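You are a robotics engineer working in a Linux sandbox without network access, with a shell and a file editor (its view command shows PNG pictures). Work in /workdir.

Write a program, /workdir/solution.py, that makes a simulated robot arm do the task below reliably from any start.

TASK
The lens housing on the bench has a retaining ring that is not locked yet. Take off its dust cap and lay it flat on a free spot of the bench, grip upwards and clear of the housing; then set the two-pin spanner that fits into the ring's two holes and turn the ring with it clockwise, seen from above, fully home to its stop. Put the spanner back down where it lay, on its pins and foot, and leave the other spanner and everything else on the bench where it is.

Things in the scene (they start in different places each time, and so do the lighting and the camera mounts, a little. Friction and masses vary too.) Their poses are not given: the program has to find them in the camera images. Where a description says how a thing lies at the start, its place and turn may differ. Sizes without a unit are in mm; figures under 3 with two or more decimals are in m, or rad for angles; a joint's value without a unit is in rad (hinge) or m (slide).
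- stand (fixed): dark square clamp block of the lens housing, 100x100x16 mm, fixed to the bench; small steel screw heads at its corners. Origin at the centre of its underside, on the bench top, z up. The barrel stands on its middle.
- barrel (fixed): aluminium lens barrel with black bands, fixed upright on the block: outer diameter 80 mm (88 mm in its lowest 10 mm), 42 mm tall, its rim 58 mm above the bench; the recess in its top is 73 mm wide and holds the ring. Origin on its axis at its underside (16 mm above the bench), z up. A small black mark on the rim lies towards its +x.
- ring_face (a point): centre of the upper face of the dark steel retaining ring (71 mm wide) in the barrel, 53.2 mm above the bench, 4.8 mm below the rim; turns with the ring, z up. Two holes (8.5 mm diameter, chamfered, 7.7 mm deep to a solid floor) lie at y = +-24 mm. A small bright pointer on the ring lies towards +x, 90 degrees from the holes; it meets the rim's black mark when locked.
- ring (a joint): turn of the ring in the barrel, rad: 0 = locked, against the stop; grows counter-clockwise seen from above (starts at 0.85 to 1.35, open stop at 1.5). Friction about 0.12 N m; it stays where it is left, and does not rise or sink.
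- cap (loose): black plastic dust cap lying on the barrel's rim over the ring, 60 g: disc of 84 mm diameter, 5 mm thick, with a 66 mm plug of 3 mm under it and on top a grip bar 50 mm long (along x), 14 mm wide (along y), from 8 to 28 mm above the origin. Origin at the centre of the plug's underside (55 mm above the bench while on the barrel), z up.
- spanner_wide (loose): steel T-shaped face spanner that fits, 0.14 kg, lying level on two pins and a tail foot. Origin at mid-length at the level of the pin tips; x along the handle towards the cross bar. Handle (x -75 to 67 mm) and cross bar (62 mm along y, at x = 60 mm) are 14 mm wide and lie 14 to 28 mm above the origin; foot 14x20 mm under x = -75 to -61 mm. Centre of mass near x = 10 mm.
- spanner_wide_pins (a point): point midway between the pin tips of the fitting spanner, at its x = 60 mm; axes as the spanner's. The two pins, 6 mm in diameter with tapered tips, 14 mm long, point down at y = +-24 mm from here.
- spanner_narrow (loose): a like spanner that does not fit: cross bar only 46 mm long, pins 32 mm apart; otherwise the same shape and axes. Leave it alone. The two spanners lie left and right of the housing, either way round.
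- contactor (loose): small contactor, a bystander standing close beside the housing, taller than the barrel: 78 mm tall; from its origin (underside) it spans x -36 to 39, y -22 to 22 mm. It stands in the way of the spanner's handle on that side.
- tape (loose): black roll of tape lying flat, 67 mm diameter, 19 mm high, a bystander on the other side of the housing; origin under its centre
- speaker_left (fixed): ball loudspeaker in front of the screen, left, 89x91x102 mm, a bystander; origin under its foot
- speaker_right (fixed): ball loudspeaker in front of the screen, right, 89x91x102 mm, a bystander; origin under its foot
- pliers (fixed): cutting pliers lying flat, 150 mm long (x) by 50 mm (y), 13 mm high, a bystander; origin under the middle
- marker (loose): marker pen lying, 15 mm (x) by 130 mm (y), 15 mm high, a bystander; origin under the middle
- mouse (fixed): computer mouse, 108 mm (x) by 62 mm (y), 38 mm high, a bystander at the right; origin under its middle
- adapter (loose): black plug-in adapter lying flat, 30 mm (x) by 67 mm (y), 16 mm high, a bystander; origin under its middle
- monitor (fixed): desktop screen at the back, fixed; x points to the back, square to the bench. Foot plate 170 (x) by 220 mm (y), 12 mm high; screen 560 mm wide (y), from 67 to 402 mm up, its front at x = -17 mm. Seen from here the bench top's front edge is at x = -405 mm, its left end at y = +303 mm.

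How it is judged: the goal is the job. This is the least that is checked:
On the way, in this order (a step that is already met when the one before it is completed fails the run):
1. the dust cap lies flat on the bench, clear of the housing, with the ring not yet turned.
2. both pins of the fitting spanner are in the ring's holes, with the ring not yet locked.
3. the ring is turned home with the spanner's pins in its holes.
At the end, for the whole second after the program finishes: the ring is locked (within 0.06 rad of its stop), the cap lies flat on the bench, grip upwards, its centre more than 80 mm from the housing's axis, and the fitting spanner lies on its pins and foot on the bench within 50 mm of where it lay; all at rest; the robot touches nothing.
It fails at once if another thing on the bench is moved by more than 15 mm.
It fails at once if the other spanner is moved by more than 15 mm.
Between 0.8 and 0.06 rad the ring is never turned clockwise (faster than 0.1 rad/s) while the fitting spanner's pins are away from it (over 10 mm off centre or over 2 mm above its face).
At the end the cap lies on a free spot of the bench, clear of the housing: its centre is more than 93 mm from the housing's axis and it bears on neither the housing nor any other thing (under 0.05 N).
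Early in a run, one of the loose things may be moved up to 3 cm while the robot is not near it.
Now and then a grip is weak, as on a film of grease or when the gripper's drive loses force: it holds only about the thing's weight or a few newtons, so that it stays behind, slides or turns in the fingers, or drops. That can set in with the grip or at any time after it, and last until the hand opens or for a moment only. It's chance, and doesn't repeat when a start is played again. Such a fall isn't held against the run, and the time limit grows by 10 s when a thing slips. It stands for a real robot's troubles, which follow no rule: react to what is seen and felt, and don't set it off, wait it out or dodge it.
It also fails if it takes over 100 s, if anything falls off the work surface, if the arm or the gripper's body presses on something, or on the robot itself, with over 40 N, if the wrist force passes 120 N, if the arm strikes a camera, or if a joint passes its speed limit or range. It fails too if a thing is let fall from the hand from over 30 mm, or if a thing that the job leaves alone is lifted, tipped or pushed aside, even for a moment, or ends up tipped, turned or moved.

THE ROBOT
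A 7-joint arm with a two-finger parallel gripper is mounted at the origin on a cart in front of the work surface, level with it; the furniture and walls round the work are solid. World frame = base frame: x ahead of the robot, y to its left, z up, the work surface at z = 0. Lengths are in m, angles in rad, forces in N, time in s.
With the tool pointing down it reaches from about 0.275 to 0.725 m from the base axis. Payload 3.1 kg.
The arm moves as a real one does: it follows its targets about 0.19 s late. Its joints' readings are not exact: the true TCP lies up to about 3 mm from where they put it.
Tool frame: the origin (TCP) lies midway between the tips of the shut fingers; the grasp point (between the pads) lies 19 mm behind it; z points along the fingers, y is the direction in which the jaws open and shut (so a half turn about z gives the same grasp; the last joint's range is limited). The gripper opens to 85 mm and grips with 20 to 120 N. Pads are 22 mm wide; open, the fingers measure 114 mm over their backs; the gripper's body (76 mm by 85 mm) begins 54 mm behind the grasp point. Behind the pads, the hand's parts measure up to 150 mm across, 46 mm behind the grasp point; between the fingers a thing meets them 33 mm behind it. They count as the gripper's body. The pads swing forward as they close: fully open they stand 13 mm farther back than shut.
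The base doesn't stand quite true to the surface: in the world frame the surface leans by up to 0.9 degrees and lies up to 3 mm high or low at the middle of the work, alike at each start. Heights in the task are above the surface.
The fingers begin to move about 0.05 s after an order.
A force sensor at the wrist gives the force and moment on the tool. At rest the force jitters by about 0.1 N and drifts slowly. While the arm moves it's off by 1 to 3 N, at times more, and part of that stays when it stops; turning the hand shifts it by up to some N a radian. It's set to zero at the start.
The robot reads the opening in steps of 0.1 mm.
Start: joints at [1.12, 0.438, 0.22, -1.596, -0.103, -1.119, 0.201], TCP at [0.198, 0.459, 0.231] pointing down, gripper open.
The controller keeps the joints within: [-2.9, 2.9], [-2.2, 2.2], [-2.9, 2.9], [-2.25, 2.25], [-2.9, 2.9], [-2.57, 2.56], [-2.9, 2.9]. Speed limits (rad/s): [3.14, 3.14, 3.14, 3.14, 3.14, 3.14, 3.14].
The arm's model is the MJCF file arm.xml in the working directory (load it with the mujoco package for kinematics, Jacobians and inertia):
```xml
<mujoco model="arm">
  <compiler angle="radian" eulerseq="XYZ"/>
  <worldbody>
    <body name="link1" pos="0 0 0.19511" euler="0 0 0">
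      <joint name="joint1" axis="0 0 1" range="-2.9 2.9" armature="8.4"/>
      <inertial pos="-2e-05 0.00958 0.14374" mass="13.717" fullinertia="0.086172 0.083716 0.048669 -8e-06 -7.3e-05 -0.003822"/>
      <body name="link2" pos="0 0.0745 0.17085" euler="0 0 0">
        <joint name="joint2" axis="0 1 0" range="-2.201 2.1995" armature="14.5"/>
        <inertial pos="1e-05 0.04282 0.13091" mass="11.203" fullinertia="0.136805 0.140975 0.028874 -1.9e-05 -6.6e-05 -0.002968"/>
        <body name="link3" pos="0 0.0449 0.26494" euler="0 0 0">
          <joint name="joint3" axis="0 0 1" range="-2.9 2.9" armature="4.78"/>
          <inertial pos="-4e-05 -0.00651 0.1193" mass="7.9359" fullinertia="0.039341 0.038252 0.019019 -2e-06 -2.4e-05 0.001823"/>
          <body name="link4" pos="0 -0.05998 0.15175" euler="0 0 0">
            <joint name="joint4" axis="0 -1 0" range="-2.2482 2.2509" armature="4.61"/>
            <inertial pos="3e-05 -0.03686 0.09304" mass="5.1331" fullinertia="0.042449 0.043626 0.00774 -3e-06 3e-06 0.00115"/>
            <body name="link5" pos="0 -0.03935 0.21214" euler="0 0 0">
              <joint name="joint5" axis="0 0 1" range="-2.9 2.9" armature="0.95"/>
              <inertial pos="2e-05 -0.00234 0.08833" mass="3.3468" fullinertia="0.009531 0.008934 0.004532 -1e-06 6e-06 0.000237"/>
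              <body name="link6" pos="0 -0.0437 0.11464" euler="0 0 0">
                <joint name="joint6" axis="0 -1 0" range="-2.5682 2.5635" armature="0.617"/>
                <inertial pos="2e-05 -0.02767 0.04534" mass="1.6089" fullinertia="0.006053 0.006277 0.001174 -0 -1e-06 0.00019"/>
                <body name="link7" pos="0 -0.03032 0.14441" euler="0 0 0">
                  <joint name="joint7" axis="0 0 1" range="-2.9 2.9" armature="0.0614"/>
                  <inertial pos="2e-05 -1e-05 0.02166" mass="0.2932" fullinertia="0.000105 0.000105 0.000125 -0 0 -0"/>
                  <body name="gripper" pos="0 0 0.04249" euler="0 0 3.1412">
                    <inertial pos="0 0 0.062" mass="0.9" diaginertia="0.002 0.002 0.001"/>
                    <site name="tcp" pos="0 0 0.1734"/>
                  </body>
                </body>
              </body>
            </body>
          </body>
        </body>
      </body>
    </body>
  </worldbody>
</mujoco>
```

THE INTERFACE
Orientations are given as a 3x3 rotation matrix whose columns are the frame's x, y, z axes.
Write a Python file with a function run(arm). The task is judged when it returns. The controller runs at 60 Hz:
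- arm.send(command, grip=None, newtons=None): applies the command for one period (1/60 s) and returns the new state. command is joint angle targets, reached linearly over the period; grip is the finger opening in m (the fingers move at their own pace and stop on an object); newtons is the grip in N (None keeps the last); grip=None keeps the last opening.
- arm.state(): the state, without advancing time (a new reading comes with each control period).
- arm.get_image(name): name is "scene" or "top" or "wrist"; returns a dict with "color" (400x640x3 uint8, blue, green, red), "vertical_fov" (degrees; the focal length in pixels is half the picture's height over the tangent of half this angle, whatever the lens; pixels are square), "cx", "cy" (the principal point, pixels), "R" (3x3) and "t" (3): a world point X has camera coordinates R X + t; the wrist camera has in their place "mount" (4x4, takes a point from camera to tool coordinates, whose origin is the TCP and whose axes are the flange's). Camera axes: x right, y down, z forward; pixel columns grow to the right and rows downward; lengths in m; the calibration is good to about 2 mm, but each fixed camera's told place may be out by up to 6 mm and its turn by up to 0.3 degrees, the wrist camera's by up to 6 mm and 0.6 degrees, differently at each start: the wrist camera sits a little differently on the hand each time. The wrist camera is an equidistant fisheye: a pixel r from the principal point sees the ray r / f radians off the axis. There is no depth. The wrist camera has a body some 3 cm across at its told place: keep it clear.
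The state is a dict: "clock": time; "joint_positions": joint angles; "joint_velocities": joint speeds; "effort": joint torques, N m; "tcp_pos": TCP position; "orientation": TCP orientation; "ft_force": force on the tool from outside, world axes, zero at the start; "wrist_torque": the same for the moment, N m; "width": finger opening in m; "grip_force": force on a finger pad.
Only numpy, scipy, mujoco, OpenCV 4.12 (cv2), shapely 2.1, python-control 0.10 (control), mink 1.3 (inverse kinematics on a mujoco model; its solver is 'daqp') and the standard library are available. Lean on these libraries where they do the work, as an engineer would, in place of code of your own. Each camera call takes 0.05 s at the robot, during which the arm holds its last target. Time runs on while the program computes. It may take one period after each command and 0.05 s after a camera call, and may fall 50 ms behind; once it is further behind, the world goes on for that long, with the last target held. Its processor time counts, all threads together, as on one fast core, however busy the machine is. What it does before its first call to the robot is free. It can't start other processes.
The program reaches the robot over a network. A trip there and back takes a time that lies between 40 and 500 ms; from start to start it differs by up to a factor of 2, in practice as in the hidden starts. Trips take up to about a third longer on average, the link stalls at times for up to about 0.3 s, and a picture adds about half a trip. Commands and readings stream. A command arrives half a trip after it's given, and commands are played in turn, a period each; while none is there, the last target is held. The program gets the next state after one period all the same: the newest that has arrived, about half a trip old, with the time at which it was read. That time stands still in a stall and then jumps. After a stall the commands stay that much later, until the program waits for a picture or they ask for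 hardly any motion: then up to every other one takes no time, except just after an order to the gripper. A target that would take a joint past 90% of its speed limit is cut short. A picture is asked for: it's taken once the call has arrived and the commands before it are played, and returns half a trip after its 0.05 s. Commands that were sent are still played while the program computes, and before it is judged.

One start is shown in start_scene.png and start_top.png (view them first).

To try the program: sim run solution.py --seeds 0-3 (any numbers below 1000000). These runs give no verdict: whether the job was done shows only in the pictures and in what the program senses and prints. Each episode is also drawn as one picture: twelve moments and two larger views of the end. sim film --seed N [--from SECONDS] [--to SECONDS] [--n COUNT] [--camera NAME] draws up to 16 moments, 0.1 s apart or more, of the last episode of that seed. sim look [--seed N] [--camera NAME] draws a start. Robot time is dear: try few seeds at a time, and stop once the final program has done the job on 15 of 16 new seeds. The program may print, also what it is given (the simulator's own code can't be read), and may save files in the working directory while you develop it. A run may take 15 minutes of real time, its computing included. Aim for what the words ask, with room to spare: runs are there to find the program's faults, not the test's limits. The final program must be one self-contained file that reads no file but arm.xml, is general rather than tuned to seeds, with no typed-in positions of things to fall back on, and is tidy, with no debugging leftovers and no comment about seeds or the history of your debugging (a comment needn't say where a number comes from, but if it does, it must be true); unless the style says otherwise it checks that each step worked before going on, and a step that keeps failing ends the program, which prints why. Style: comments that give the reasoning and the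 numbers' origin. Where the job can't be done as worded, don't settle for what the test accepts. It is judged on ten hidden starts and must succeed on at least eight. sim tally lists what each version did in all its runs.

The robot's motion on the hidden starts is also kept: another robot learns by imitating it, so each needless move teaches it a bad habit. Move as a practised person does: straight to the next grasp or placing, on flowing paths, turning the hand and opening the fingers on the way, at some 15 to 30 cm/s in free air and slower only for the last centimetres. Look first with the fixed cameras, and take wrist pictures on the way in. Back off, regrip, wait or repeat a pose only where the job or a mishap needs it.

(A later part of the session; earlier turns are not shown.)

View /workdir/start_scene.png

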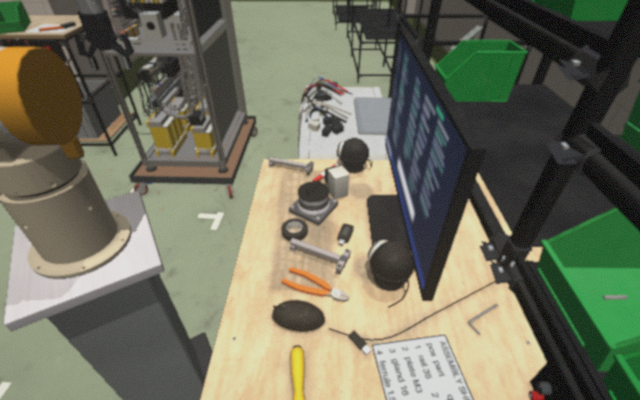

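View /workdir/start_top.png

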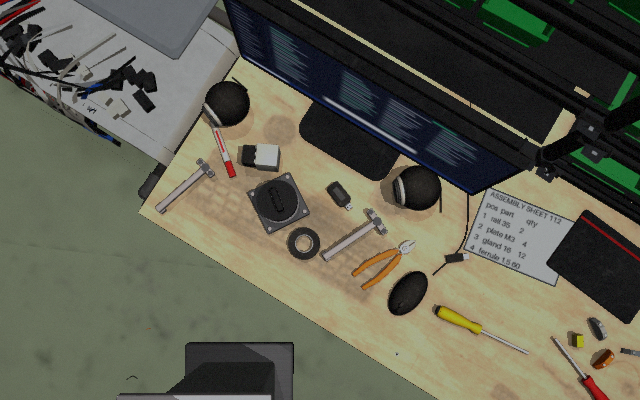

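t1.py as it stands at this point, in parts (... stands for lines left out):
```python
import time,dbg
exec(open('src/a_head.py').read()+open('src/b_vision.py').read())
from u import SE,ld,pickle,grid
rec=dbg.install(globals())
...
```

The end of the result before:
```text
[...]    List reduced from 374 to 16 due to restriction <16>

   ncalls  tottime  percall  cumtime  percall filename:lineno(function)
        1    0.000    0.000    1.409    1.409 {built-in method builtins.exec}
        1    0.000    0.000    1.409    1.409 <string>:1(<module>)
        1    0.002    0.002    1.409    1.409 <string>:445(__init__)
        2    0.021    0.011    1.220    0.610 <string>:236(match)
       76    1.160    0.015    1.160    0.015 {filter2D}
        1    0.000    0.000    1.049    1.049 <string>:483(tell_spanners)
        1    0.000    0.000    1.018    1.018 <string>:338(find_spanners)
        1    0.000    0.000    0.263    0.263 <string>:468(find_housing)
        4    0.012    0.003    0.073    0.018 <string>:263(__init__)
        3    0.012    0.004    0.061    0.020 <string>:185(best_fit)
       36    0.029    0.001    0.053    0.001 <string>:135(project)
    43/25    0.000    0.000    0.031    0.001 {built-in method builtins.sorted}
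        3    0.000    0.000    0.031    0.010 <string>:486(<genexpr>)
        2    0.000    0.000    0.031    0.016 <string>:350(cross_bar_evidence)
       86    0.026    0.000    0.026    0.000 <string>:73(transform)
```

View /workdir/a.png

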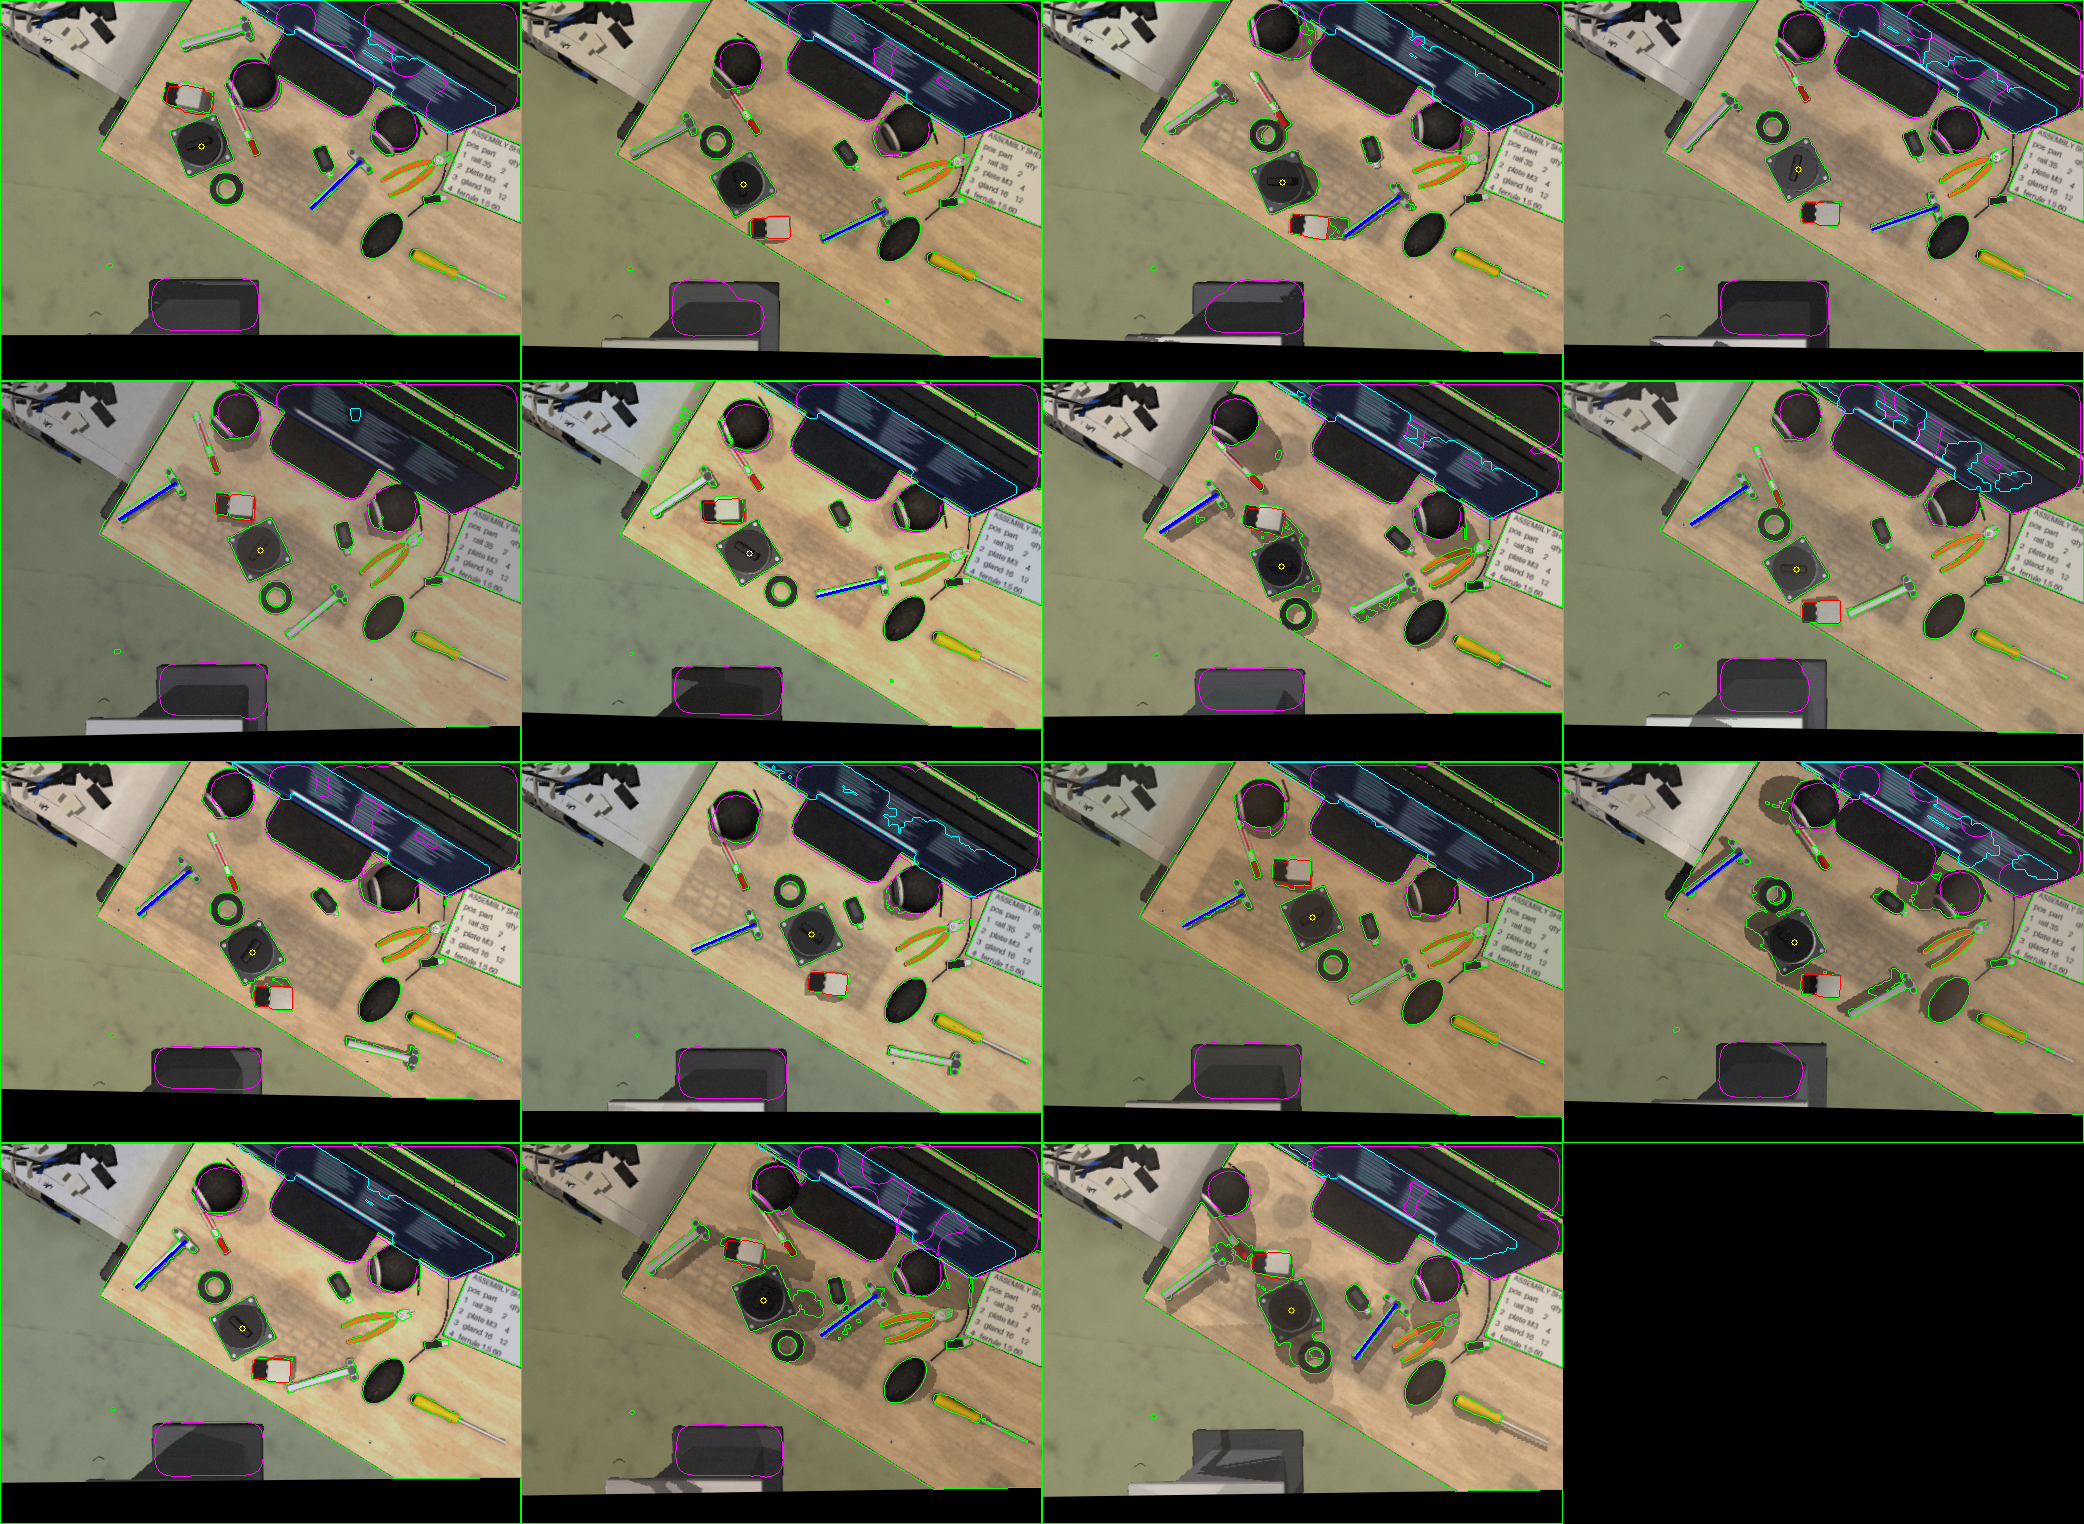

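```bash
cd /workdir; python - <<'E'
s=open('src/b_vision.py').read()
a=s.index("    scores = []\n"); b=s.index("def peak_of")
s=s[:a]+'''    padded = [fft.next_fast_len(n + size, real=True) for n in layer.shape]
    spectrum = fft.rfft2(np.pad(layer, size // 2, mode="edge"), padded)
    scores = []
    for yaw in yaws:
        c, s = np.float32([np.cos(yaw), np.sin(yaw)])
        u, v = c * x + s * y, c * y - s * x
        inside, band = shape(u, v, 0.0), shape(u, v, 0.010) & ~shape(u, v, 0.004)
        kernel = (inside / inside.sum() - band / band.sum()).astype(np.float32) * fine ** 2
        kernel = cv2.resize(kernel, (size, size), interpolation=cv2.INTER_AREA)
        score = fft.irfft2(spectrum * fft.rfft2(kernel, padded).conj(), padded)
        scores.append(score[:layer.shape[0], :layer.shape[1]])
    return np.max(scores, axis=0), np.asarray(yaws)[np.argmax(scores, axis=0)]


'''+s[b:]
s=s.replace("fine = 3  ","fine = 2  ")
a=s.index("def cross_bar_evidence")
s=s[:a]+'''def fit_spanner(view, guess, lying_flat):
    """A rough pose of the wide spanner made exact in a wrist picture, or None if it isn't there.
    The narrow one can't pass: its pin heads lie 8 mm off the model's."""
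    heads, whole = spanner_outline(with_handle=False), spanner_outline()
    if lying_flat:
        offsets = lattice(span(0.006, 0.001), span(0.006, 0.001), span(0.004, 0.004), span(0.06, 0.03))
        starts = [best_fit(view, whole, guess, offsets, 0.0015)]
        spread = (0.003, 0.003, 0.004, 0.05, 0, 0)
    else:
        # The cross bar is placed first, anywhere along its line of sight; then the handle is swung
        # about it. Leaning on the barrel, the highest thing it could come down on, it pitches 0.5.
        sight = (guess[:3] + [0, 0, HEAD_TOP] - view.eye) / (guess[2] + HEAD_TOP - view.eye[2])
        offsets = lattice(span(0.021, 0.0015), span(0.012, 0.0015), np.arange(0, 0.07, 0.01) - guess[2],
                          span(0.12, 0.06))
        offsets[:, :2] += offsets[:, 2:3] * sight[:2]
        bar = compose(best_fit(view, heads, guess, offsets, 0.002), pose(z=HEAD_TOP))
        offsets = lattice(span(0.001, 0.001), span(0.001, 0.001), [0.0], span(0.1, 0.0125))
        starts = [best_fit(view, whole, compose(bar + pose(pitch=pitch), pose(z=-HEAD_TOP)), offsets, 0.0015)
                  for pitch in span(0.6, 0.15)]
        spread = (0.004, 0.004, 0.008, 0.05, 0.1, 0.05)
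    spanner, found = max((fit_edges(view, whole, start, spread) for start in starts), key=lambda fit: fit[1].mean())
    return spanner if found[20:60].mean() > 0.45 and found.mean() > 0.5 else None


def spanner_in_hand(view, expected):
    """The held spanner's pose in a view referred to the hand, or None if it is far from expected."""
    heads = spanner_outline(with_handle=False)
    offsets = lattice(span(0.004, 0.001), span(0.003, 0.001), span(0.004, 0.002), [0.0])
    start = best_fit(view, heads, expected, offsets, 0.001)
    held, found = fit_edges(view, heads, start, (0.003, 0.003, 0.004, 0.02, 0, 0))
    return held if found.mean() > 0.5 else None


'''+s[a:]
s=s.replace("def spanner_outline(pin_y=PIN_Y, handle_to=TAIL):","def spanner_outline(with_handle=True):").replace("side * pin_y","side * PIN_Y").replace("if handle_to < -0.02:","if with_handle:").replace("handle_to + 0.018","TAIL + 0.018")
s=s.replace('''"""The three dark discs on the cross bar (the first 60 points), then the handle's sides."""''','''"""The dark hub (points 0 to 19) and pin heads (20 to 59) on the cross bar, then the handle."""''')
a=s.index("def cap_bar_scores")
s=s[:a]+'''def cap_outline():
    return circle((0, 0, CAP_DISC_TOP - 0.001), CAP_RADIUS, DARK_PART, 72)


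'''+s[a:]
open('src/b_vision.py','w').write(s)
s=open('src/a_head.py').read()
s=s.replace("from scipy import ndimage\n","from scipy import fft, ndimage\n").replace("from scipy.spatial","from scipy.signal.windows import tukey\nfrom scipy.spatial")
s=s.replace('''

# ---------------------------------------------------------------------------- geometry''','''

class WeakGrip(Mishap):
    """The pads still hold the thing, but with next to no force."""


class Bump(Mishap):
    """The hand or its load met something where nothing should be."""


# ---------------------------------------------------------------------------- geometry''')
open('src/a_head.py','w').write(s)
E
cat > src/c_bench.py <<'E'

# ---------------------------------------------------------------------------- the bench

def fixed_view(picture):
    to_camera = np.eye(4)
    to_camera[:3, :3], to_camera[:3, 3] = picture["R"], picture["t"]
    return View(picture, to_camera, fisheye=False)


def square_shape(x, y, grow):
    return np.maximum(np.abs(x), np.abs(y)) < STAND_HALF + grow


def opened(mask, radius, grid):
    """The parts of a mask into which a disc of this radius fits."""
    return grid.gap(grid.gap(~mask) > radius) <= radius


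class Bench:
    """What the top camera shows: where the parts are, what is bare wood, and how high things stand."""

    def __init__(self, picture):
        self.view = fixed_view(picture)
        self.shift = np.zeros(3)     # true place less the place in the top picture
        # The rasters cover the arm's reach on the side where the top camera looks.
        self.grid = grid = Grid((0.45, -0.2), 0.38, 0.52, 0.002)
        coarse = Grid((0.45, -0.2), 0.38, 0.52, 0.004)
        self.housing = self.find_housing(coarse)
        self.spanners = self.rank_spanners(coarse)
        self.bare = Surfaces(self.view, grid, 0.01).bare
        self.maybe_moved = np.zeros_like(self.bare)

        seen = Surfaces(self.view, grid, 0.05)
        from_housing = grid.distance(self.housing)
        contactor = self.find_contactor(seen, from_housing)
        self.contactor = grid.xy[contactor].mean(axis=0)
        # Black and broader than the mouse (62 mm): the speakers, and the screen and its foot.
        black = ndimage.binary_closing(seen.dark > 0.5, iterations=3) & (from_housing > 0.07)
        self.speakers = opened(black, 0.034, grid)
        self.gap_to_tall = grid.gap(contactor | self.speakers)
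        # Things are grown by 12 mm for the arm's lag and the picture's error; the contactor, being
        # loose, by the 30 mm that it may yet be moved.
        self.heights = np.max([top * (grid.gap(cells) < margin) for top, cells, margin in (
            (LOW_TOP, ~self.bare, 0.012), (RIM_TOP, from_housing < RIM_OUTER, 0.012),
            (CONTACTOR_TOP, contactor, 0.035), (SPEAKER_TOP, self.speakers, 0.012))], axis=0)

    def find_housing(self, grid):
        """Dark squares of the stand's size are the candidates; the four bright screws decide."""
        seen = Surfaces(self.view, grid, STAND_TOP)
        score, yaw = match(np.maximum(seen.grey, seen.dark), grid, square_shape, 0.085, np.arange(0, np.pi / 2, 0.13))
        offsets = lattice(span(0.008, 0.001), span(0.008, 0.001), [0.0], span(0.09, 0.03))
        for _ in range(4):
            cell = peak_of(score)
            start = best_fit(self.view, stand_outline(), pose(*grid.xy[cell], 0, yaw[cell]), offsets, 0.0025)
            housing, found = fit_edges(self.view, stand_outline(), start, (0.003, 0.003, 0, 0.05, 0, 0), (1.5,))
            if found.mean() > 0.75:
                return housing
            score[grid.distance(grid.xy[cell]) < 0.05] = -1
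        raise Failure("the lens housing doesn't show in the top picture")

    def rank_spanners(self, grid):
        """Both spanners' poses, the wide one first."""
        found = find_spanners(self.view, grid, BAR_TOP, np.arange(-np.pi, np.pi, 0.1), 2)
        rated = [cross_bar_evidence(self.view, spanner) for score, spanner in found if score > 0.5]
        if not rated:
            raise Failure("no spanner shows in the top picture")
        return [spanner for _, spanner in sorted(rated, key=lambda pair: -pair[0])]

    def find_contactor(self, seen, from_housing):
        """The cells of the one broad, light grey thing near the housing."""
        grid = self.grid
        light = cv2.GaussianBlur(seen.grey * (1 - seen.dark), (0, 0), 0.010 / grid.step)
        # The wood round it tells it from the floor beyond the bench's edge.
        wood = cv2.GaussianBlur(self.bare.astype(np.float32), (0, 0), 0.025 / grid.step)
        cell = peak_of(np.where((from_housing > 0.07) & (from_housing < 0.16), light + wood, 0))
        near = (grid.distance(grid.xy[cell]) < 0.058) & (from_housing > 0.06)
        cells = opened(near & (np.maximum(seen.grey, seen.dark) > 0.5), 0.010, grid)
        if not cells.any():
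            raise Failure("the contactor doesn't show beside the housing")
        return cells

    def anchor(self, housing):
        """Shift the whole layout onto the housing as the wrist camera has measured it."""
        shift = housing[:3] - self.housing[:3]
        self.shift, self.housing = self.shift + shift, housing
        self.spanners = [spanner + pose(*shift) for spanner in self.spanners]
        self.contactor = self.contactor + shift[:2]
        self.grid = Grid(self.grid.xy.mean(axis=(0, 1)) + shift[:2], 0.38, 0.52, self.grid.step)

    def update(self, view, hidden):
        """Note where a later picture shows a thing on what was bare wood. A thing is moved by 30 mm
        at most, so changes farther than that from any thing are the arm or its shadow."""
        seen = Surfaces(view, self.grid, 0.01)
        self.maybe_moved |= ~seen.bare & seen.shown & ~hidden & (self.grid.gap(~self.bare) < 0.032)

    def add_low_thing(self, centre, radius):
        self.heights = np.maximum(self.heights, LOW_TOP * (self.grid.distance(centre) < radius + 0.012))

    def height(self, points):
        return self.housing[2] + self.grid.lookup(self.heights, points)

    def cap_margin(self, things):
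        """For each cell, the room round the cap if it lay there; negative where it may not lie.
        The task asks for 93 mm from the housing's axis."""
        return np.minimum(self.grid.gap(things) - CAP_RADIUS, self.grid.distance(self.housing) - 0.093)

    def free_spot(self, start):
        """Where to lay the cap: with room round it, and on the way from `start` to the spanner."""
        grid = self.grid
        reach = grid.distance(np.zeros(2))
        # The hand is 150 mm across at the height of the tall things.
        allowed = (reach > 0.32) & (reach < 0.66) & (self.gap_to_tall > 0.080)
        way = grid.distance(start) + 0.5 * grid.distance(self.spanners[0])
        for things in (~self.bare | self.maybe_moved, ~self.bare):
            margin = self.cap_margin(things)
            # Room up to 30 mm, the most that a thing may be moved, is worth eight times as much way.
            worth = np.where(allowed & (margin > 0.008), 8 * np.minimum(margin, 0.030) - way, -np.inf)
            if np.isfinite(worth.max()):
                return pose(*grid.xy[peak_of(worth)], self.housing[2])
        raise Failure("there is no free spot on the bench for the cap")

    def handle_room(self, first_yaw, turn):
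        """The least gap between the spanner's handle and a tall thing while it turns the ring."""
        yaws = np.linspace(first_yaw, first_yaw - turn - 0.1, 30)
        points = self.housing[:3] + np.linspace(TAIL, -RIM_OUTER, 12)[:, None, None] * heading(yaws)
        return self.grid.lookup(self.gap_to_tall, points).min() - BAR_HALF

E
cat > src/d_robot.py <<'E'

# ---------------------------------------------------------------------------- the robot

PERIOD = 1 / 60
TOOL_IN_HAND = np.diag([1.0, -1.0, -1.0, 1.0])
CLEARANCE = 0.010                    # over whatever the hand or its load passes

# The hand's lowest points, in its own frame: fingertips, knuckles (150 mm across) and camera.
HAND_POINTS = np.vstack([lattice([-0.011, 0.011], span(0.036, 0.012), [0.0]),
                         lattice([-0.02, 0.02], span(0.075, 0.025), [0.060]),
                         lattice([0.055, 0.095], [-0.035, 0.005], [0.120])])


def stroke(duration):
    """Progress from 0 to 1, one value a period: half a second of smooth speeding up, a steady run,
    and as long to slow down."""
    speed = tukey(max(round(duration / PERIOD), 3) + 2, min(1.0, 1.0 / duration))[1:-1]
    return np.cumsum(speed) / speed.sum()


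def stroke_time(distance):
    """Gives a top speed of 0.25 to 0.3 m/s to all but the shortest strokes."""
    return 0.35 + distance / 0.25


def delayed(progress, delay, length):
    return np.r_[np.zeros(delay), progress, np.full(length, progress[-1])][:length]


def with_creep(path, direction, distance, speed):
    """Let a path run on in a slow straight move, which sets in 0.3 s before the path would stop."""
    ramp = np.minimum(np.arange(1, distance / speed / PERIOD + 20) * PERIOD / 0.2, 1)
    creep = np.minimum(np.cumsum(ramp) * speed * PERIOD, distance)
    creep = creep[:np.argmax(creep) + 1]
    delay = max(len(path) - 18, 0)
    length = max(delay + len(creep), len(path))
    return path[np.minimum(np.arange(length), len(path) - 1)] + np.outer(delayed(creep, delay, length), direction)


def plan(start, goal, points, height):
    """A flowing path that keeps `points` (in the hand's frame) above `height`: three strokes, up,
    across and down, which overlap in time as far as the things underneath allow."""
    across = goal - start
    across[2] = 0
    stations = np.linspace(0, 1, 61)
    placed = np.array([transform(matrix(start + s * across), points) for s in stations])
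    needed = start[2] + np.max(height(placed) + CLEARANCE - placed[..., 2], axis=1)
    # 0.19 m a radian keeps the last joint under 2 rad/s, and is more than any point's lever arm.
    length = max(np.linalg.norm(across[:2]), 0.19 * np.abs(across[3:]).max(), 1e-6)
    top = max(start[2], goal[2], needed.max() if length > 0.004 else -np.inf)
    sideways = stroke(stroke_time(length))
    up = stroke(stroke_time(top - start[2]))

    def heights_and_progress(wait, descend_at):
        # With time to spare the descent is drawn out to the end of the way: a slope, not a step.
        down = stroke(max(stroke_time(top - goal[2]), (wait + len(sideways) - descend_at) * PERIOD))
        count = max(len(up), wait + len(sideways), descend_at + len(down) if top > goal[2] else 0)
        z = start[2] + (top - start[2]) * delayed(up, 0, count) - (top - goal[2]) * delayed(down, descend_at, count)
        return z, delayed(sideways, wait, count)

    def clear(z, s):
        # Within 2 mm of either end the hand is meant to be down among the things.
        under_way = (s * length > 0.002) & ((1 - s) * length > 0.002)
        return np.all(z[under_way] >= np.interp(s[under_way], stations, needed) - 1e-4)

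    late = len(up) + len(sideways) + 2
    wait = next(w for w in range(0, len(up) + 2, 2) if clear(*heights_and_progress(w, late)))
    descend_at = next(d for d in range(0, late + 2, 2) if clear(*heights_and_progress(wait, d)))
    z, s = heights_and_progress(wait, descend_at)
    path = start + np.outer(s, across)
    path[:, 2] = z
    return path


class Robot:
    """Streams hand poses to the arm, and watches the grip and the wrist force as it goes."""

    def __init__(self, arm):
        self.arm = arm
        self.model = model = mujoco.MjModel.from_xml_path("arm.xml")
        model.jnt_range[3, 1] = -0.1           # the elbow never goes through straight
        self.data = mujoco.MjData(model)
        self.configuration = mink.Configuration(model)
        self.hand_task = mink.FrameTask("tcp", "site", position_cost=1.0, orientation_cost=0.5)
        # The spare freedom drifts to an upright elbow, and gives way when the last joint nears its limit.
        self.elbow_task = mink.PostureTask(model, cost=0.005 * np.eye(7)[2], gain=0.01)
        self.elbow_task.set_target(np.zeros(7))
        self.limits = [mink.ConfigurationLimit(model, gain=0.15, min_distance_from_limits=0.03)]
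        self.state = arm.state()
        self.configuration.update(self.state["joint_positions"])
        self.target = self.measured()
        self.velocity = np.zeros(6)            # of the target, per period
        self.mount = None
        self.opening, self.newtons = None, None
        self.holding = False
        self.weak_readings = 0

    def hand_matrix(self, joints):
        self.data.qpos[:] = joints
        mujoco.mj_kinematics(self.model, self.data)
        tool = np.eye(4)
        tool[:3, :3], tool[:3, 3] = self.data.site("tcp").xmat.reshape(3, 3), self.data.site("tcp").xpos
        return tool @ TOOL_IN_HAND

    def measured(self):
        return within_wrist_range(as_pose(self.hand_matrix(self.state["joint_positions"])))

    def force(self):
        return self.state["ft_force"]

    def step(self, target):
        self.hand_task.set_target(mink.SE3.from_matrix(matrix(target) @ TOOL_IN_HAND))
        change = mink.solve_ik(self.configuration, [self.hand_task, self.elbow_task], 1.0, "daqp",
                               damping=1e-6, limits=self.limits)
        self.configuration.integrate_inplace(change, 1.0)
        self.velocity, self.target = target - self.target, target
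        self.state = self.arm.send(self.configuration.q.copy(), grip=self.opening, newtons=self.newtons)
        weak = self.holding and self.state["grip_force"] < 0.3 * self.newtons
        self.weak_readings = self.weak_readings + 1 if weak else 0

    def follow(self, path, until=None, force_limit=12.0, mind_weak=False):
        """Play a path. Returns True if until(index) ended it. The sensor errs by up to 5 N in free
        air, so 12 N is a bump."""
        for index, target in enumerate(path):
            self.step(target)
            if until is not None and until(index):
                return True
            if np.linalg.norm(self.force()) > force_limit:
                push = self.force().copy()
                self.relieve()
                raise Bump(f"an unexpected force of {np.linalg.norm(push):.0f} N")
            if self.holding and self.state["width"] < 0.008:      # both grips are 14 mm wide
                self.holding = False
                self.brake()
                raise Mishap("the fingers have closed on nothing: the thing slipped out")
            if mind_weak and self.weak_readings > 2:
                self.brake()
                raise WeakGrip("the grip has lost its force")
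        return False

    def hold(self, seconds, **watch):
        return self.follow([self.target] * round(seconds / PERIOD), **watch)

    def brake(self):
        velocity = self.velocity
        for share in np.linspace(1, 0, 12):
            self.step(self.target + share * velocity)

    def glide(self, goal, seconds):
        start = self.target
        for s in stroke(seconds):
            self.step(start + s * (goal - start))

    def relieve(self):
        """The target has run ahead into something: bring it back to 2 mm short of where the hand is."""
        away = self.force() / np.linalg.norm(self.force())
        here = self.measured()
        here[3] = self.target[3] + wrap(here[3] - self.target[3])
        self.glide(here + pose(*0.002 * away), 0.2)
        self.await_rest()

    def await_rest(self):
        """Wait until the readings, which come late, show the hand at its target."""
        for _ in range(round(1.5 / PERIOD)):
            self.step(self.target)
            if np.linalg.norm(self.state["tcp_pos"] - self.target[:3]) < 0.0015 and np.linalg.norm(self.force()) < 8:
                return

    def picture(self, name):
        asked = self.state["clock"]
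        picture = self.arm.get_image(name)
        self.state = self.arm.state()
        # Of the one and a half trips that the call adds to the clock, the last half comes after the
        # exposure. The joints are taken back by that much, for the arm may still be settling.
        age = min((self.state["clock"] - asked) / 3, 0.15)
        return picture, self.hand_matrix(self.state["joint_positions"] - age * self.state["joint_velocities"])

    def look(self, settle):
        """Wrist views of one picture: referred to the world, and to the hand."""
        for _ in range(round(settle / PERIOD)):
            self.step(self.target)
        picture, hand = self.picture("wrist")
        from_hand = np.linalg.inv(TOOL_IN_HAND @ self.mount)
        return View(picture, from_hand @ np.linalg.inv(hand), True), View(picture, from_hand, True)

    def hides(self, view, points):
        """Which points the arm covers in a fixed camera's view. The links are taken as 0.1 m in radius."""
        tcp = self.hand_matrix(self.state["joint_positions"])[:3, 3]
        joints = np.vstack([self.data.xpos[1:], tcp])
        mask = np.zeros(view.redness.shape, np.uint8)
        for a, b in zip(joints, joints[1:]):
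            width = 0.2 * view.focal / np.linalg.norm((a + b) / 2 - view.eye)
            cv2.line(mask, *view.project(np.array([a, b])).astype(int).tolist(), 1, int(width))
        return cv2.remap(mask, view.project(points).astype(np.float32), None, cv2.INTER_NEAREST) > 0


def within_wrist_range(hand):
    """The last joint is at mid-range when the hand's x points away from the base."""
    outwards = np.arctan2(hand[1], hand[0])
    return np.r_[hand[:3], outwards + wrap(hand[3] - outwards), hand[4:]]

E
cat > src/e_job.py <<'E'

# ---------------------------------------------------------------------------- the job

TRIES = 4
CAP_NEWTONS, SPANNER_NEWTONS = 25, 45
# Wide enough for the cap's 50 mm bar whichever way it lies; 10 mm either side of the handle.
CAP_OPENING, HANDLE_OPENING = 0.060, 0.034
# The fingertips stay 4 mm above the cap's disc.
CAP_GRASP = pose(z=CAP_DISC_TOP + 0.004)
# The spanner's centre of mass is 50 mm behind the pins. 3 mm farther back the pads clear the
# barrel's rim, and can reach 4 mm below the handle.
SPANNER_GRASP = pose(x=-0.053, z=BAR_BOTTOM - 0.004)
CAP_POINTS = np.vstack([r * heading(np.arange(16) * np.pi / 8) for r in (0.02, CAP_RADIUS)])
SPANNER_POINTS = np.vstack([lattice([0.0], [-PIN_Y, PIN_Y], [0.0]),
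                            lattice([TAIL, TAIL + 0.014], [-0.01, 0.01], [0.0]),
                            lattice([0.0], span(CROSS_HALF, CROSS_HALF / 2), [BAR_BOTTOM]),
                            lattice(np.linspace(TAIL, 0, 10), [0.0], [BAR_BOTTOM])])
CAP_YAWS = np.arange(60) * np.pi / 60


class Job:
    def __init__(self, arm):
        self.robot = robot = Robot(arm)
        self.bench = Bench(robot.picture("top")[0])
        self.mount_picture = robot.picture("wrist")[0]
        robot.mount = calibrate_mount(self.mount_picture, robot.state["width"])
        self.load_points = np.empty((0, 3))    # of the thing in the hand, in the hand's frame
        self.in_hand = None                    # the spanner's pose in the hand
        self.home = None                       # where the spanner lay
        self.locked = False

    # ------------------------------------------------------------------ moves

    def path_to(self, goal):
        points = np.vstack([HAND_POINTS, self.load_points]) if self.robot.holding else HAND_POINTS
        return plan(self.robot.target, within_wrist_range(goal), points, self.bench.height)

    def travel(self, goal, **watch):
        self.robot.follow(self.path_to(goal), **watch)

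    def grasp(self, hand, newtons, load_points, meanwhile):
        """Go down to a grasp and close. The fingers take some 0.4 s, which `meanwhile` uses for a picture."""
        robot = self.robot
        self.travel(hand)
        robot.hold(0.1)                        # with the fingers' own delay and travel, the arm's lag
        open_width = robot.opening
        robot.opening, robot.newtons = 0.0, newtons
        robot.step(robot.target)
        result = meanwhile()
        robot.hold(1.2, force_limit=40, until=lambda _: robot.state["grip_force"] > 0.7 * newtons)
        if robot.state["grip_force"] < 0.7 * newtons or robot.state["width"] < 0.008:
            self.release(open_width)
            raise Mishap("the fingers got no firm hold")
        robot.holding, self.load_points = True, load_points
        return result

    def release(self, opening):
        robot = self.robot
        robot.holding, robot.opening = False, max(opening, min(robot.state["width"] + 0.015, 0.085))
        for _ in range(round(0.15 / PERIOD)):
            robot.step(robot.target)

    def set_down(self, hand, doubt, mind_weak=False):
        """Carry the load to where it should touch, `doubt` being how far the height may be off. That
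        stretch is crept: the arm is 15 N/mm stiff and learns of a touch a third of a second late."""
        robot = self.robot
        path = self.path_to(hand + pose(z=doubt + 0.002))
        slow_from = len(path)
        path = with_creep(path, pose(z=-1), 2 * doubt + 0.002, 0.007)
        path = np.vstack([path, [path[-1]] * 20])
        in_air = []

        def touched(index):
            if index < slow_from:
                in_air.append(robot.force()[2])
                return False
            slow = robot.state["tcp_pos"][2] < hand[2] + doubt + 0.004
            return slow and robot.force()[2] > np.median(in_air[-60:]) + 2.5

        # A weak grip is worth stopping for while the load is still over the place it came from.
        near_start = np.linalg.norm(path[:slow_from, :2] - path[0, :2], axis=1) < 0.04
        first = int(near_start.sum()) if mind_weak else 0
        robot.follow(path[:first], until=touched, mind_weak=True, force_limit=20)
        if robot.follow(path[first:], until=lambda index: touched(first + index), force_limit=20):
            robot.glide(np.r_[robot.target[:2], robot.state["tcp_pos"][2], robot.target[3:]], 0.1)

    def set_down_after_mishap(self, hand):
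        """The load may hang up to 14 mm lower in the fingers, or askew."""
        try:
            self.set_down(hand, 0.014)
        except Bump:
            if self.robot.state["tcp_pos"][2] > hand[2] + 0.028:
                raise Failure("the load is caught on something, too high up to let go of it") from None

    def over(self, place, height):
        """The hand's pose that puts the wrist camera's line of sight on a place, without turning it."""
        return compose(pose(*place[:2], self.bench.housing[2] + height, self.robot.target[3]), pose(x=-0.02))

    # ------------------------------------------------------------------ the cap

    def remove_cap(self):
        robot = self.robot
        for attempt in range(TRIES):
            try:
                cap = self.search_cap() if attempt else self.approach_cap()
                if not self.is_put_away(cap):
                    cap = self.move_cap(cap)
                self.bench.add_low_thing(cap, CAP_RADIUS)
                return
            except Mishap as mishap:
                print(f"{robot.state['clock']:.1f} s, cap: {mishap}")
        raise Failure(f"the cap couldn't be laid on the bench in {TRIES} tries")

    def cap_yaw(self, scores):
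        """Of the two ways to grip the bar, the one on the hand's way round to the spanner."""
        between = (self.robot.target[3] + self.bench.spanners[0][3]) / 2
        return between + wrap(CAP_YAWS[np.argmax(scores)] - between, np.pi)

    def approach_cap(self):
        robot, bench = self.robot, self.bench
        cap = pose(*bench.housing[:2], CAP_SEAT)
        scores = cap_bar_scores(bench.view, cap, CAP_YAWS)
        cap[3] = self.cap_yaw(scores)
        robot.opening = CAP_OPENING
        # From here, 40 mm above the bar and 20 mm short, the camera sees past the cap to the screws.
        self.travel(compose(cap, pose(x=-0.02, z=CAP_TOP + 0.04)))
        view, _ = robot.look(0.1)
        offsets = lattice(span(0.018, 0.0015), span(0.018, 0.0015), span(0.004, 0.004), span(0.03, 0.03))
        start = best_fit(view, stand_outline(), bench.housing, offsets, 0.002)
        housing, found = fit_edges(view, stand_outline(), start, (0.003, 0.003, 0.004, 0.03, 0, 0))
        if found.mean() < 0.3:
            raise Mishap("the stand doesn't show in the wrist picture")
        bench.anchor(housing)
        fingers = view.project(transform(matrix(robot.target), np.array([0.015, 0, 0])))[1]
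        bench.update(view, view.project(bench.grid.at(0.01))[..., 1] > fingers)
        # The plug has 3.5 mm of play in the recess. Only the disc's far half stands out against wood.
        cap[:3] = housing[:3] + [0, 0, CAP_SEAT]
        cap, _ = fit_edges(view, cap_outline(), cap, (0.001, 0.001, 0, 0, 0, 0), (3, 1.5))
        scores = scores * cap_bar_scores(view, cap, CAP_YAWS)
        cap[3] += wrap(CAP_YAWS[np.argmax(scores)] - cap[3], np.pi)
        return cap

    def search_cap(self):
        """After a mishap: the black disc nearest the hand, or else still on the barrel."""
        robot, bench = self.robot, self.bench
        robot.opening = CAP_OPENING
        for place in (robot.measured(), bench.housing):
            self.travel(self.over(place, 0.15))
            view, _ = robot.look(0.2)
            cap = find_cap(view, place, bench)
            if cap is not None:
                cap[3] = robot.target[3] + wrap(CAP_YAWS[np.argmax(cap_bar_scores(view, cap, CAP_YAWS))]
                                                - robot.target[3], np.pi)
                return cap
        raise Mishap("the cap is nowhere to be seen")

    def is_put_away(self, cap):
        """Flat on the bench (whose lean is worth up to 4 mm here), with room all round."""
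        bench = self.bench
        margin = bench.grid.lookup(bench.cap_margin(~bench.bare), cap[None, :3])[0]
        return abs(cap[2] - bench.housing[2]) < 0.007 and margin > 0.004

    def move_cap(self, cap):
        robot, bench = self.robot, self.bench
        hand = compose(cap, CAP_GRASP)

        def choose_spot():
            view = fixed_view(robot.picture("top")[0])
            hidden = robot.hides(view, bench.grid.at(0.01) - bench.shift)
            view.to_camera = view.to_camera @ matrix(pose(*-bench.shift))
            bench.update(view, hidden)
            return bench.free_spot(cap) + pose(yaw=cap[3])

        spot = self.grasp(hand, CAP_NEWTONS, CAP_POINTS - CAP_GRASP[:3], choose_spot)
        try:
            # The bench leans by up to 0.9 degrees.
            lean = 0.016 * np.linalg.norm(spot[:2] - bench.housing[:2])
            self.set_down(compose(spot, CAP_GRASP), 0.001 + lean, mind_weak=True)
        except WeakGrip:
            self.set_down_after_mishap(hand)
            self.release(CAP_OPENING)
            raise
        except Bump:
            self.set_down_after_mishap(compose(spot, CAP_GRASP))
        self.release(HANDLE_OPENING)
        view, _ = robot.look(0.0)
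        offsets = lattice(span(0.006, 0.001), span(0.006, 0.001), span(0.004, 0.002), [0.0])
        cap, found = fit_edges(view, cap_outline(), best_fit(view, cap_outline(), spot, offsets, 0.001),
                               (0.003, 0.003, 0.004, 0, 0, 0))
        if found.mean() < 0.35 or not self.is_put_away(cap):      # the hand hides about half of the disc
            raise Mishap("the cap doesn't lie flat where it was put")
        return cap

    # ------------------------------------------------------------------ the spanner

    def lock_ring(self):
        """Fetch the spanner, turn the ring and put the spanner back, from wherever a mishap left off."""
        robot = self.robot
        lost = False
        spanner = self.bench.spanners[0]
        for _ in range(TRIES + 1):
            try:
                if not robot.holding:
                    spanner = self.search_spanner() if lost else spanner
                    if self.locked and self.is_home(spanner):
                        return
                    self.pick_spanner(spanner)
                lost = True
                if not self.locked:
                    self.turn_ring(*self.insert_pins())
                spanner = self.put_spanner_back(0.001)
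                return
            except Mishap as mishap:
                print(f"{robot.state['clock']:.1f} s, spanner: {mishap}")
                lost = True
                if robot.holding:
                    # Laid on the bench it levels itself, and the next grasp starts afresh.
                    try:
                        spanner = self.put_spanner_back(None)
                        lost = False
                    except Mishap as another:
                        print(f"{robot.state['clock']:.1f} s, spanner: {another}")
        raise Failure(f"the spanner's work couldn't be finished in {TRIES + 1} tries")

    def is_home(self, spanner):
        middles = [compose(p, pose(x=-0.060))[:3] for p in (spanner, self.home)]
        off = middles[0] - middles[1]
        return np.hypot(*off[:2]) < 0.02 and abs(off[2]) < 0.005 and np.abs(spanner[4:]).max() < 0.08

    def search_spanner(self):
        """After a mishap: look below the hand, then where the spanner could have stayed behind."""
        robot, bench = self.robot, self.bench
        robot.opening = HANDLE_OPENING
        places = [robot.measured(), compose(bench.spanners[0], SPANNER_GRASP), bench.housing]
        if self.home is None:
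            places += [compose(other, SPANNER_GRASP) for other in bench.spanners[1:]]
        for place in places:
            self.travel(self.over(place, 0.17))
            view, _ = robot.look(0.2)
            grid = Grid(place, 0.2, 0.2, 0.004)
            guesses = [guess for z in (BAR_TOP, 0.06)
                       for guess in find_spanners(view, grid, bench.housing[2] + z, np.arange(-np.pi, np.pi, 0.1), 2)]
            for score, guess in sorted(guesses, key=lambda pair: -pair[0]):
                spanner = fit_spanner(view, guess, lying_flat=False) if score > 0.3 else None
                if spanner is not None:
                    return spanner
        raise Failure("the fitting spanner is nowhere to be seen lying pins down")

    def pick_spanner(self, guess):
        robot = self.robot
        robot.opening = HANDLE_OPENING
        # From 75 mm above the grasp the whole spanner shows, even if it has been moved by 30 mm.
        level = np.r_[compose(guess, SPANNER_GRASP)[:3], guess[3], 0, 0]
        self.travel(level + pose(z=0.075))
        view, _ = robot.look(0.1)
        lying_flat = abs(guess[4]) < 0.06 and guess[2] < self.bench.housing[2] + 0.012
        if self.home is None:
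            grid = Grid(compose(guess, pose(x=-0.060)), 0.12, 0.12, 0.003)
            guess = find_spanners(view, grid, guess[2] + BAR_TOP, guess[3] + span(0.6, 0.05), 1)[0][1]
        spanner = fit_spanner(view, np.r_[guess[:4], 0, 0], lying_flat)
        if spanner is None:
            raise Mishap("the wide spanner isn't where it was seen")
        spanner[5] = 0                         # the pads take out any roll as they close
        if self.home is None:
            self.home = spanner
        expected = inverse(SPANNER_GRASP)
        self.in_hand = self.grasp(compose(spanner, SPANNER_GRASP), SPANNER_NEWTONS,
                                  transform(matrix(expected), SPANNER_POINTS),
                                  lambda: spanner_in_hand(robot.look(0.3)[1], expected))
        if self.in_hand is None:
            self.release(HANDLE_OPENING)
            raise Mishap("the spanner doesn't sit in the hand as planned")

    def hand_for(self, spanner):
        return compose(spanner, inverse(self.in_hand))

    def insert_pins(self):
        """Returns the spanner's pose in the ring and the turn left to the stop."""
        robot, bench = self.robot, self.bench
        # Until the ring is seen, head for where the turn (1.1 rad on average) would end with the
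        # handle pointing away from the contactor.
        to_contactor = bench.contactor - bench.housing[:2]
        yaw = np.arctan2(to_contactor[1], to_contactor[0]) + 1.4
        for _ in range(3):
            # With the pins 45 mm short of the axis and 40 mm above the rim, the whole ring shows.
            above = compose(pose(*bench.housing[:3], yaw), pose(x=-0.045, z=RIM_TOP + 0.04))
            self.travel(self.hand_for(above), mind_weak=True)
            view, hand_view = robot.look(0.25)
            held = spanner_in_hand(hand_view, self.in_hand)
            if held is None or np.linalg.norm(held[:3] - self.in_hand[:3]) > 0.002:
                raise Mishap("the spanner has shifted in the fingers")
            self.in_hand = held
            ring, turn = find_ring(view, bench.housing)
            near = yaw + wrap(ring[3] - yaw, np.pi)
            # The spanner fits both ways round; the nearer will do if its handle has 15 mm of room.
            entry = max((near, near + np.pi), key=lambda y: min(bench.handle_room(y, turn), 0.015))
            if bench.handle_room(entry, turn) < 0.002:
                raise Failure("the spanner's handle has no room to turn on either side")
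            if abs(entry - yaw) < 0.7:         # a small turn of the hand doesn't spoil the aim
                break
            yaw = entry

        # The pins end 1 mm above the holes' floors. They are 2 mm above the rim when the slow part
        # begins, which leaves the arm half a second to settle sideways before they reach the holes.
        seated = pose(*ring[:2], ring[2] + RING_FACE - HOLE_DEPTH + 0.001, entry)
        hand = self.hand_for(seated)
        depth = RIM_TOP + 0.002 + ring[2] - seated[2]
        path = self.path_to(hand + pose(z=depth + 0.003))
        slow_from, in_air = len(path), robot.force()[2]
        path = with_creep(path, pose(z=-1), depth + 0.003, 0.014)

        def blocked():
            return robot.force()[2] > in_air + 5

        robot.follow(path[:slow_from], mind_weak=True)
        robot.follow(path[slow_from:], until=lambda _: blocked(), force_limit=40)
        robot.hold(1.0, until=lambda _: blocked() or robot.state["tcp_pos"][2] < hand[2] + 0.002, force_limit=40)
        if robot.state["tcp_pos"][2] > hand[2] + 0.003:
            robot.relieve()
            raise Mishap("the pins missed the holes")
        return np.r_[seated[:3], compose(path[-1], self.in_hand)[3], 0, 0], turn

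    def turn_ring(self, seated, turn):
        """Swing the spanner about the ring's axis: briskly to where the mark says the stop is, then
        slowly until it is felt. The pins' play (1.25 mm at 24 mm) adds about 0.05 rad."""
        robot = self.robot
        path = seated + np.outer(stroke(0.5 + turn / 0.8), pose(yaw=-(turn - 0.03)))
        path = with_creep(path, pose(yaw=-1), 0.25, 0.12)
        path = np.vstack([path, [path[-1]] * 30])

        def torque():
            """About the ring's axis: the sensor's moment is about the hand's own."""
            lever = robot.state["tcp_pos"] - seated[:3]
            return robot.state["wrist_torque"][2] + np.cross(lever, robot.force())[2]

        def turned():
            return wrap(seated[3] - compose(robot.measured(), self.in_hand)[3])

        idle = torque()
        # Four times the ring's friction is the stop.
        stopped = robot.follow((self.hand_for(p) for p in path), force_limit=50,
                               until=lambda _: torque() - idle > 0.48)
        reached = turned()
        # Ease back to the middle of the play, so that the pins come out without dragging.
        robot.glide(self.hand_for(seated - pose(yaw=reached - 0.05)), 0.3)
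        if not stopped or reached < turn - 0.02:
            raise Mishap(f"no stop felt where the mark is: turned {reached:.2f} of {turn:.2f} rad")
        self.locked = True

    def put_spanner_back(self, doubt):
        robot = self.robot
        if doubt is not None:
            try:
                self.set_down(self.hand_for(self.home), doubt)
            except Bump:
                doubt = None
        if doubt is None:
            self.set_down_after_mishap(self.hand_for(self.home))
        self.release(HANDLE_OPENING)
        view, _ = robot.look(0.0)
        spanner = spanner_in_hand(view, self.home)
        if spanner is None or not self.is_home(spanner):
            raise Mishap("the spanner doesn't lie where it was put")
        return spanner

    def withdraw(self):
        """Straight up until the fingertips are well above the spanner."""
        robot = self.robot
        if not robot.holding:
            robot.glide(robot.target + pose(z=0.06), stroke_time(0.06))
            robot.await_rest()


def run(arm):
    cv2.setNumThreads(1)                       # threads only add to the processor time that counts
    try:
        job = Job(arm)
        job.remove_cap()
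        job.lock_ring()
        job.withdraw()
        print("done: cap on the bench, ring at its stop, spanner back in its place")
    except Failure as failure:
        print(f"stopped: {failure}")
E
cat >> src/c_bench.py <<'E'

def find_cap(view, near, bench):
    """The cap in a wrist picture, at any height from the bench to the barrel, or None. It is the
    only thing that is black all over a disc of its size, apart from the speakers and the screen."""
    level = bench.housing[2]
    grid = Grid(near, 0.16, 0.16, 0.002)
    room = grid.gap(~ndimage.binary_closing(Surfaces(view, grid, level + CAP_DISC_TOP).dark > 0.5, iterations=2))
    fits = []
    for _ in range(4):
        cell = peak_of(room)
        if room[cell] < 0.030:
            break
        guess = pose(*grid.xy[cell], level)
        room[grid.distance(guess) < 0.05] = 0
        sight = (guess[:3] - view.eye) / (level - view.eye[2])
        offsets = lattice(span(0.021, 0.0015), span(0.021, 0.0015), np.arange(0, 0.068, 0.005), [0.0])
        offsets[:, :2] += offsets[:, 2:3] * sight[:2]
        cap, found = fit_edges(view, cap_outline(), best_fit(view, cap_outline(), guess, offsets, 0.0015),
                               (0.003, 0.003, 0.006, 0, 0, 0))
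        if found.mean() > 0.35 and bench.grid.lookup(bench.speakers.astype(float), cap[None, :3])[0] < 0.5:
            fits.append((found.mean(), cap))
    return max(fits, key=lambda fit: fit[0])[1] if fits else None

E
cat > mk.sh <<'E'
cat src/[a-e]_*.py > solution.py
cat solution.py rec_.py > rec.py
E
cat > rec_.py <<'E'

import pickle as _pk, os as _os, time as _tm
_run=run
class _Rec:
    def __init__(s,arm): s.a=arm; s.log=[]; s.pics=[]; s.ev=[]; s.last=None; s.job=None
    def state(s):
        s.last=s.a.state()
        if s.pics and s.pics[-1][2] is None: s.pics[-1][2]=s.last
        return s.last
    def send(s,q,grip=None,newtons=None):
        if _hook: grip=_hook(s,grip)
        s.last=s.a.send(q,grip=grip,newtons=newtons); s.log.append((s.job.robot.target.copy() if s.job else None,q,grip,s.last)); return s.last
    def get_image(s,n):
        im=s.a.get_image(n); s.pics.append([n,im,None,s.last['clock']]); return im
_hook=None
def run(arm):
    r=_Rec(arm); fits=[]; G=globals()
    def wrapm(name):
        f=getattr(Job,name)
        def g(self,*a,**k):
            r.job=self; r.ev.append((name,len(r.log),r.last['clock'])); r.cur=name; return f(self,*a,**k)
        setattr(Job,name,g)
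    for n in ('approach_cap','move_cap','search_cap','search_spanner','pick_spanner','insert_pins','turn_ring','put_spanner_back','withdraw','release'): wrapm(n)
    fe=G['fit_edges']
    def f2(view,outline,guess,*a,**k):
        p,found=fe(view,outline,guess,*a,**k); fits.append((len(r.pics)-1,view.project(transform(matrix(p),outline.points)),found,p,view.to_camera)); return p,found
    G['fit_edges']=f2
    fr=G['find_ring']
    def f3(*a):
        o=fr(*a); b=r.job.bench; c=b.contactor-b.housing[:2]; print('ring',(o[0][:3]*1e3).round(1),'yaw',round(o[0][3],3),'turn',round(o[1],3),'housing',(b.housing[:3]*1e3).round(1),'contactor dir',round(np.arctan2(c[1],c[0]),2),'room',[round(b.handle_room(o[0][3]+k,o[1]),3) for k in (0,np.pi)],'held',(r.job.in_hand*1e3).round(1)[:4]); return o
    G['find_ring']=f3
    try: _run(r)
    finally:
        print(' '.join(f'{n}@{t:.1f}' for n,i,t in r.ev)); print('support',[round(float(f[2].mean()),2) for f in fits][:40])
        _pk.dump(dict(log=r.log,pics=r.pics,ev=r.ev,fits=fits,mount=r.job.robot.mount if r.job else None),open('d/last.pkl','wb'))
E
cat > go.sh <<'E'
# usage: go.sh prog seeds...
p=$1; shift
for s in "$@"; do sim run $p --seeds $s | grep -v '^1 run'; mv d/last.pkl d/r_$s.pkl; done
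E
sh mk.sh; cat > t3.py <<'E'
import time,dbg
exec(open('solution.py').read())
from u import SE,ld,pickle,grid
cv2.setNumThreads(1)
rec=dbg.install(globals())
log,pics=pickle.load(open('d/e2.pkl','rb')); _,p1=pickle.load(open('d/e1.pkl','rb'))
mount=calibrate_mount(pics[0][1],pics[0][2]['width'])
def V(p,hand=False):
    T=np.eye(4);T[:3,:3]=p[2]['orientation'];T[:3,3]=p[2]['tcp_pos']
    return View(p[1],np.linalg.inv((TOOL_IN_HAND if hand else T)@mount),True)
def tm(n,f):
    t=time.process_time(); r=f(); print(n,round(time.process_time()-t,3),r if not isinstance(r,np.ndarray) else (r*1e3).round(1),rec[-1][2].mean().round(2)); return r
b=tm('bench',lambda:Bench(ld(1)['top']));b=tm('bench',lambda:Bench(ld(1)['top'])); del rec[:-1]
for i in (1,2,3,5):
    v=V(p1[i]); offsets = lattice(span(0.018, 0.0015), span(0.018, 0.0015), span(0.004, 0.004), span(0.03, 0.03))
    h=tm('stand',lambda:fit_edges(v, stand_outline(),best_fit(v, stand_outline(), b.housing, offsets, 0.002), (0.003, 0.003, 0.004, 0.03, 0, 0))[0])
    if i>2: c=tm('cap',lambda:fit_edges(v, cap_outline(), h+pose(z=CAP_SEAT), (0.001, 0.001, 0, 0, 0, 0), (3, 1.5))[0]); sc=cap_bar_scores(v,c,CAP_YAWS); print(CAP_YAWS[sc.argmax()],sc.max())
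b.anchor(h)
for i in (5,10,11): tm('ring',lambda:find_ring(V(pics[i]),h))
for p in (pics[6],p1[7],p1[8]): tm('sp',lambda:fit_spanner(V(p),b.spanners[0],True))
for i in (8,9,10): tm('held',lambda:spanner_in_hand(V(pics[i],True),pose(x=.054,z=-.012)))
tm('findcap',lambda:find_cap(V(pics[4]),np.array([.465,-.26]),b)); tm('findcap',lambda:find_cap(V(p1[4]),h,b))
cv2.imwrite('a.png',grid([dbg.draw(r,380) for r in rec[1:]],5))
tm('sp6',lambda:fit_spanner(V(pics[6]),b.spanners[0],False))
E
python t3.py
```

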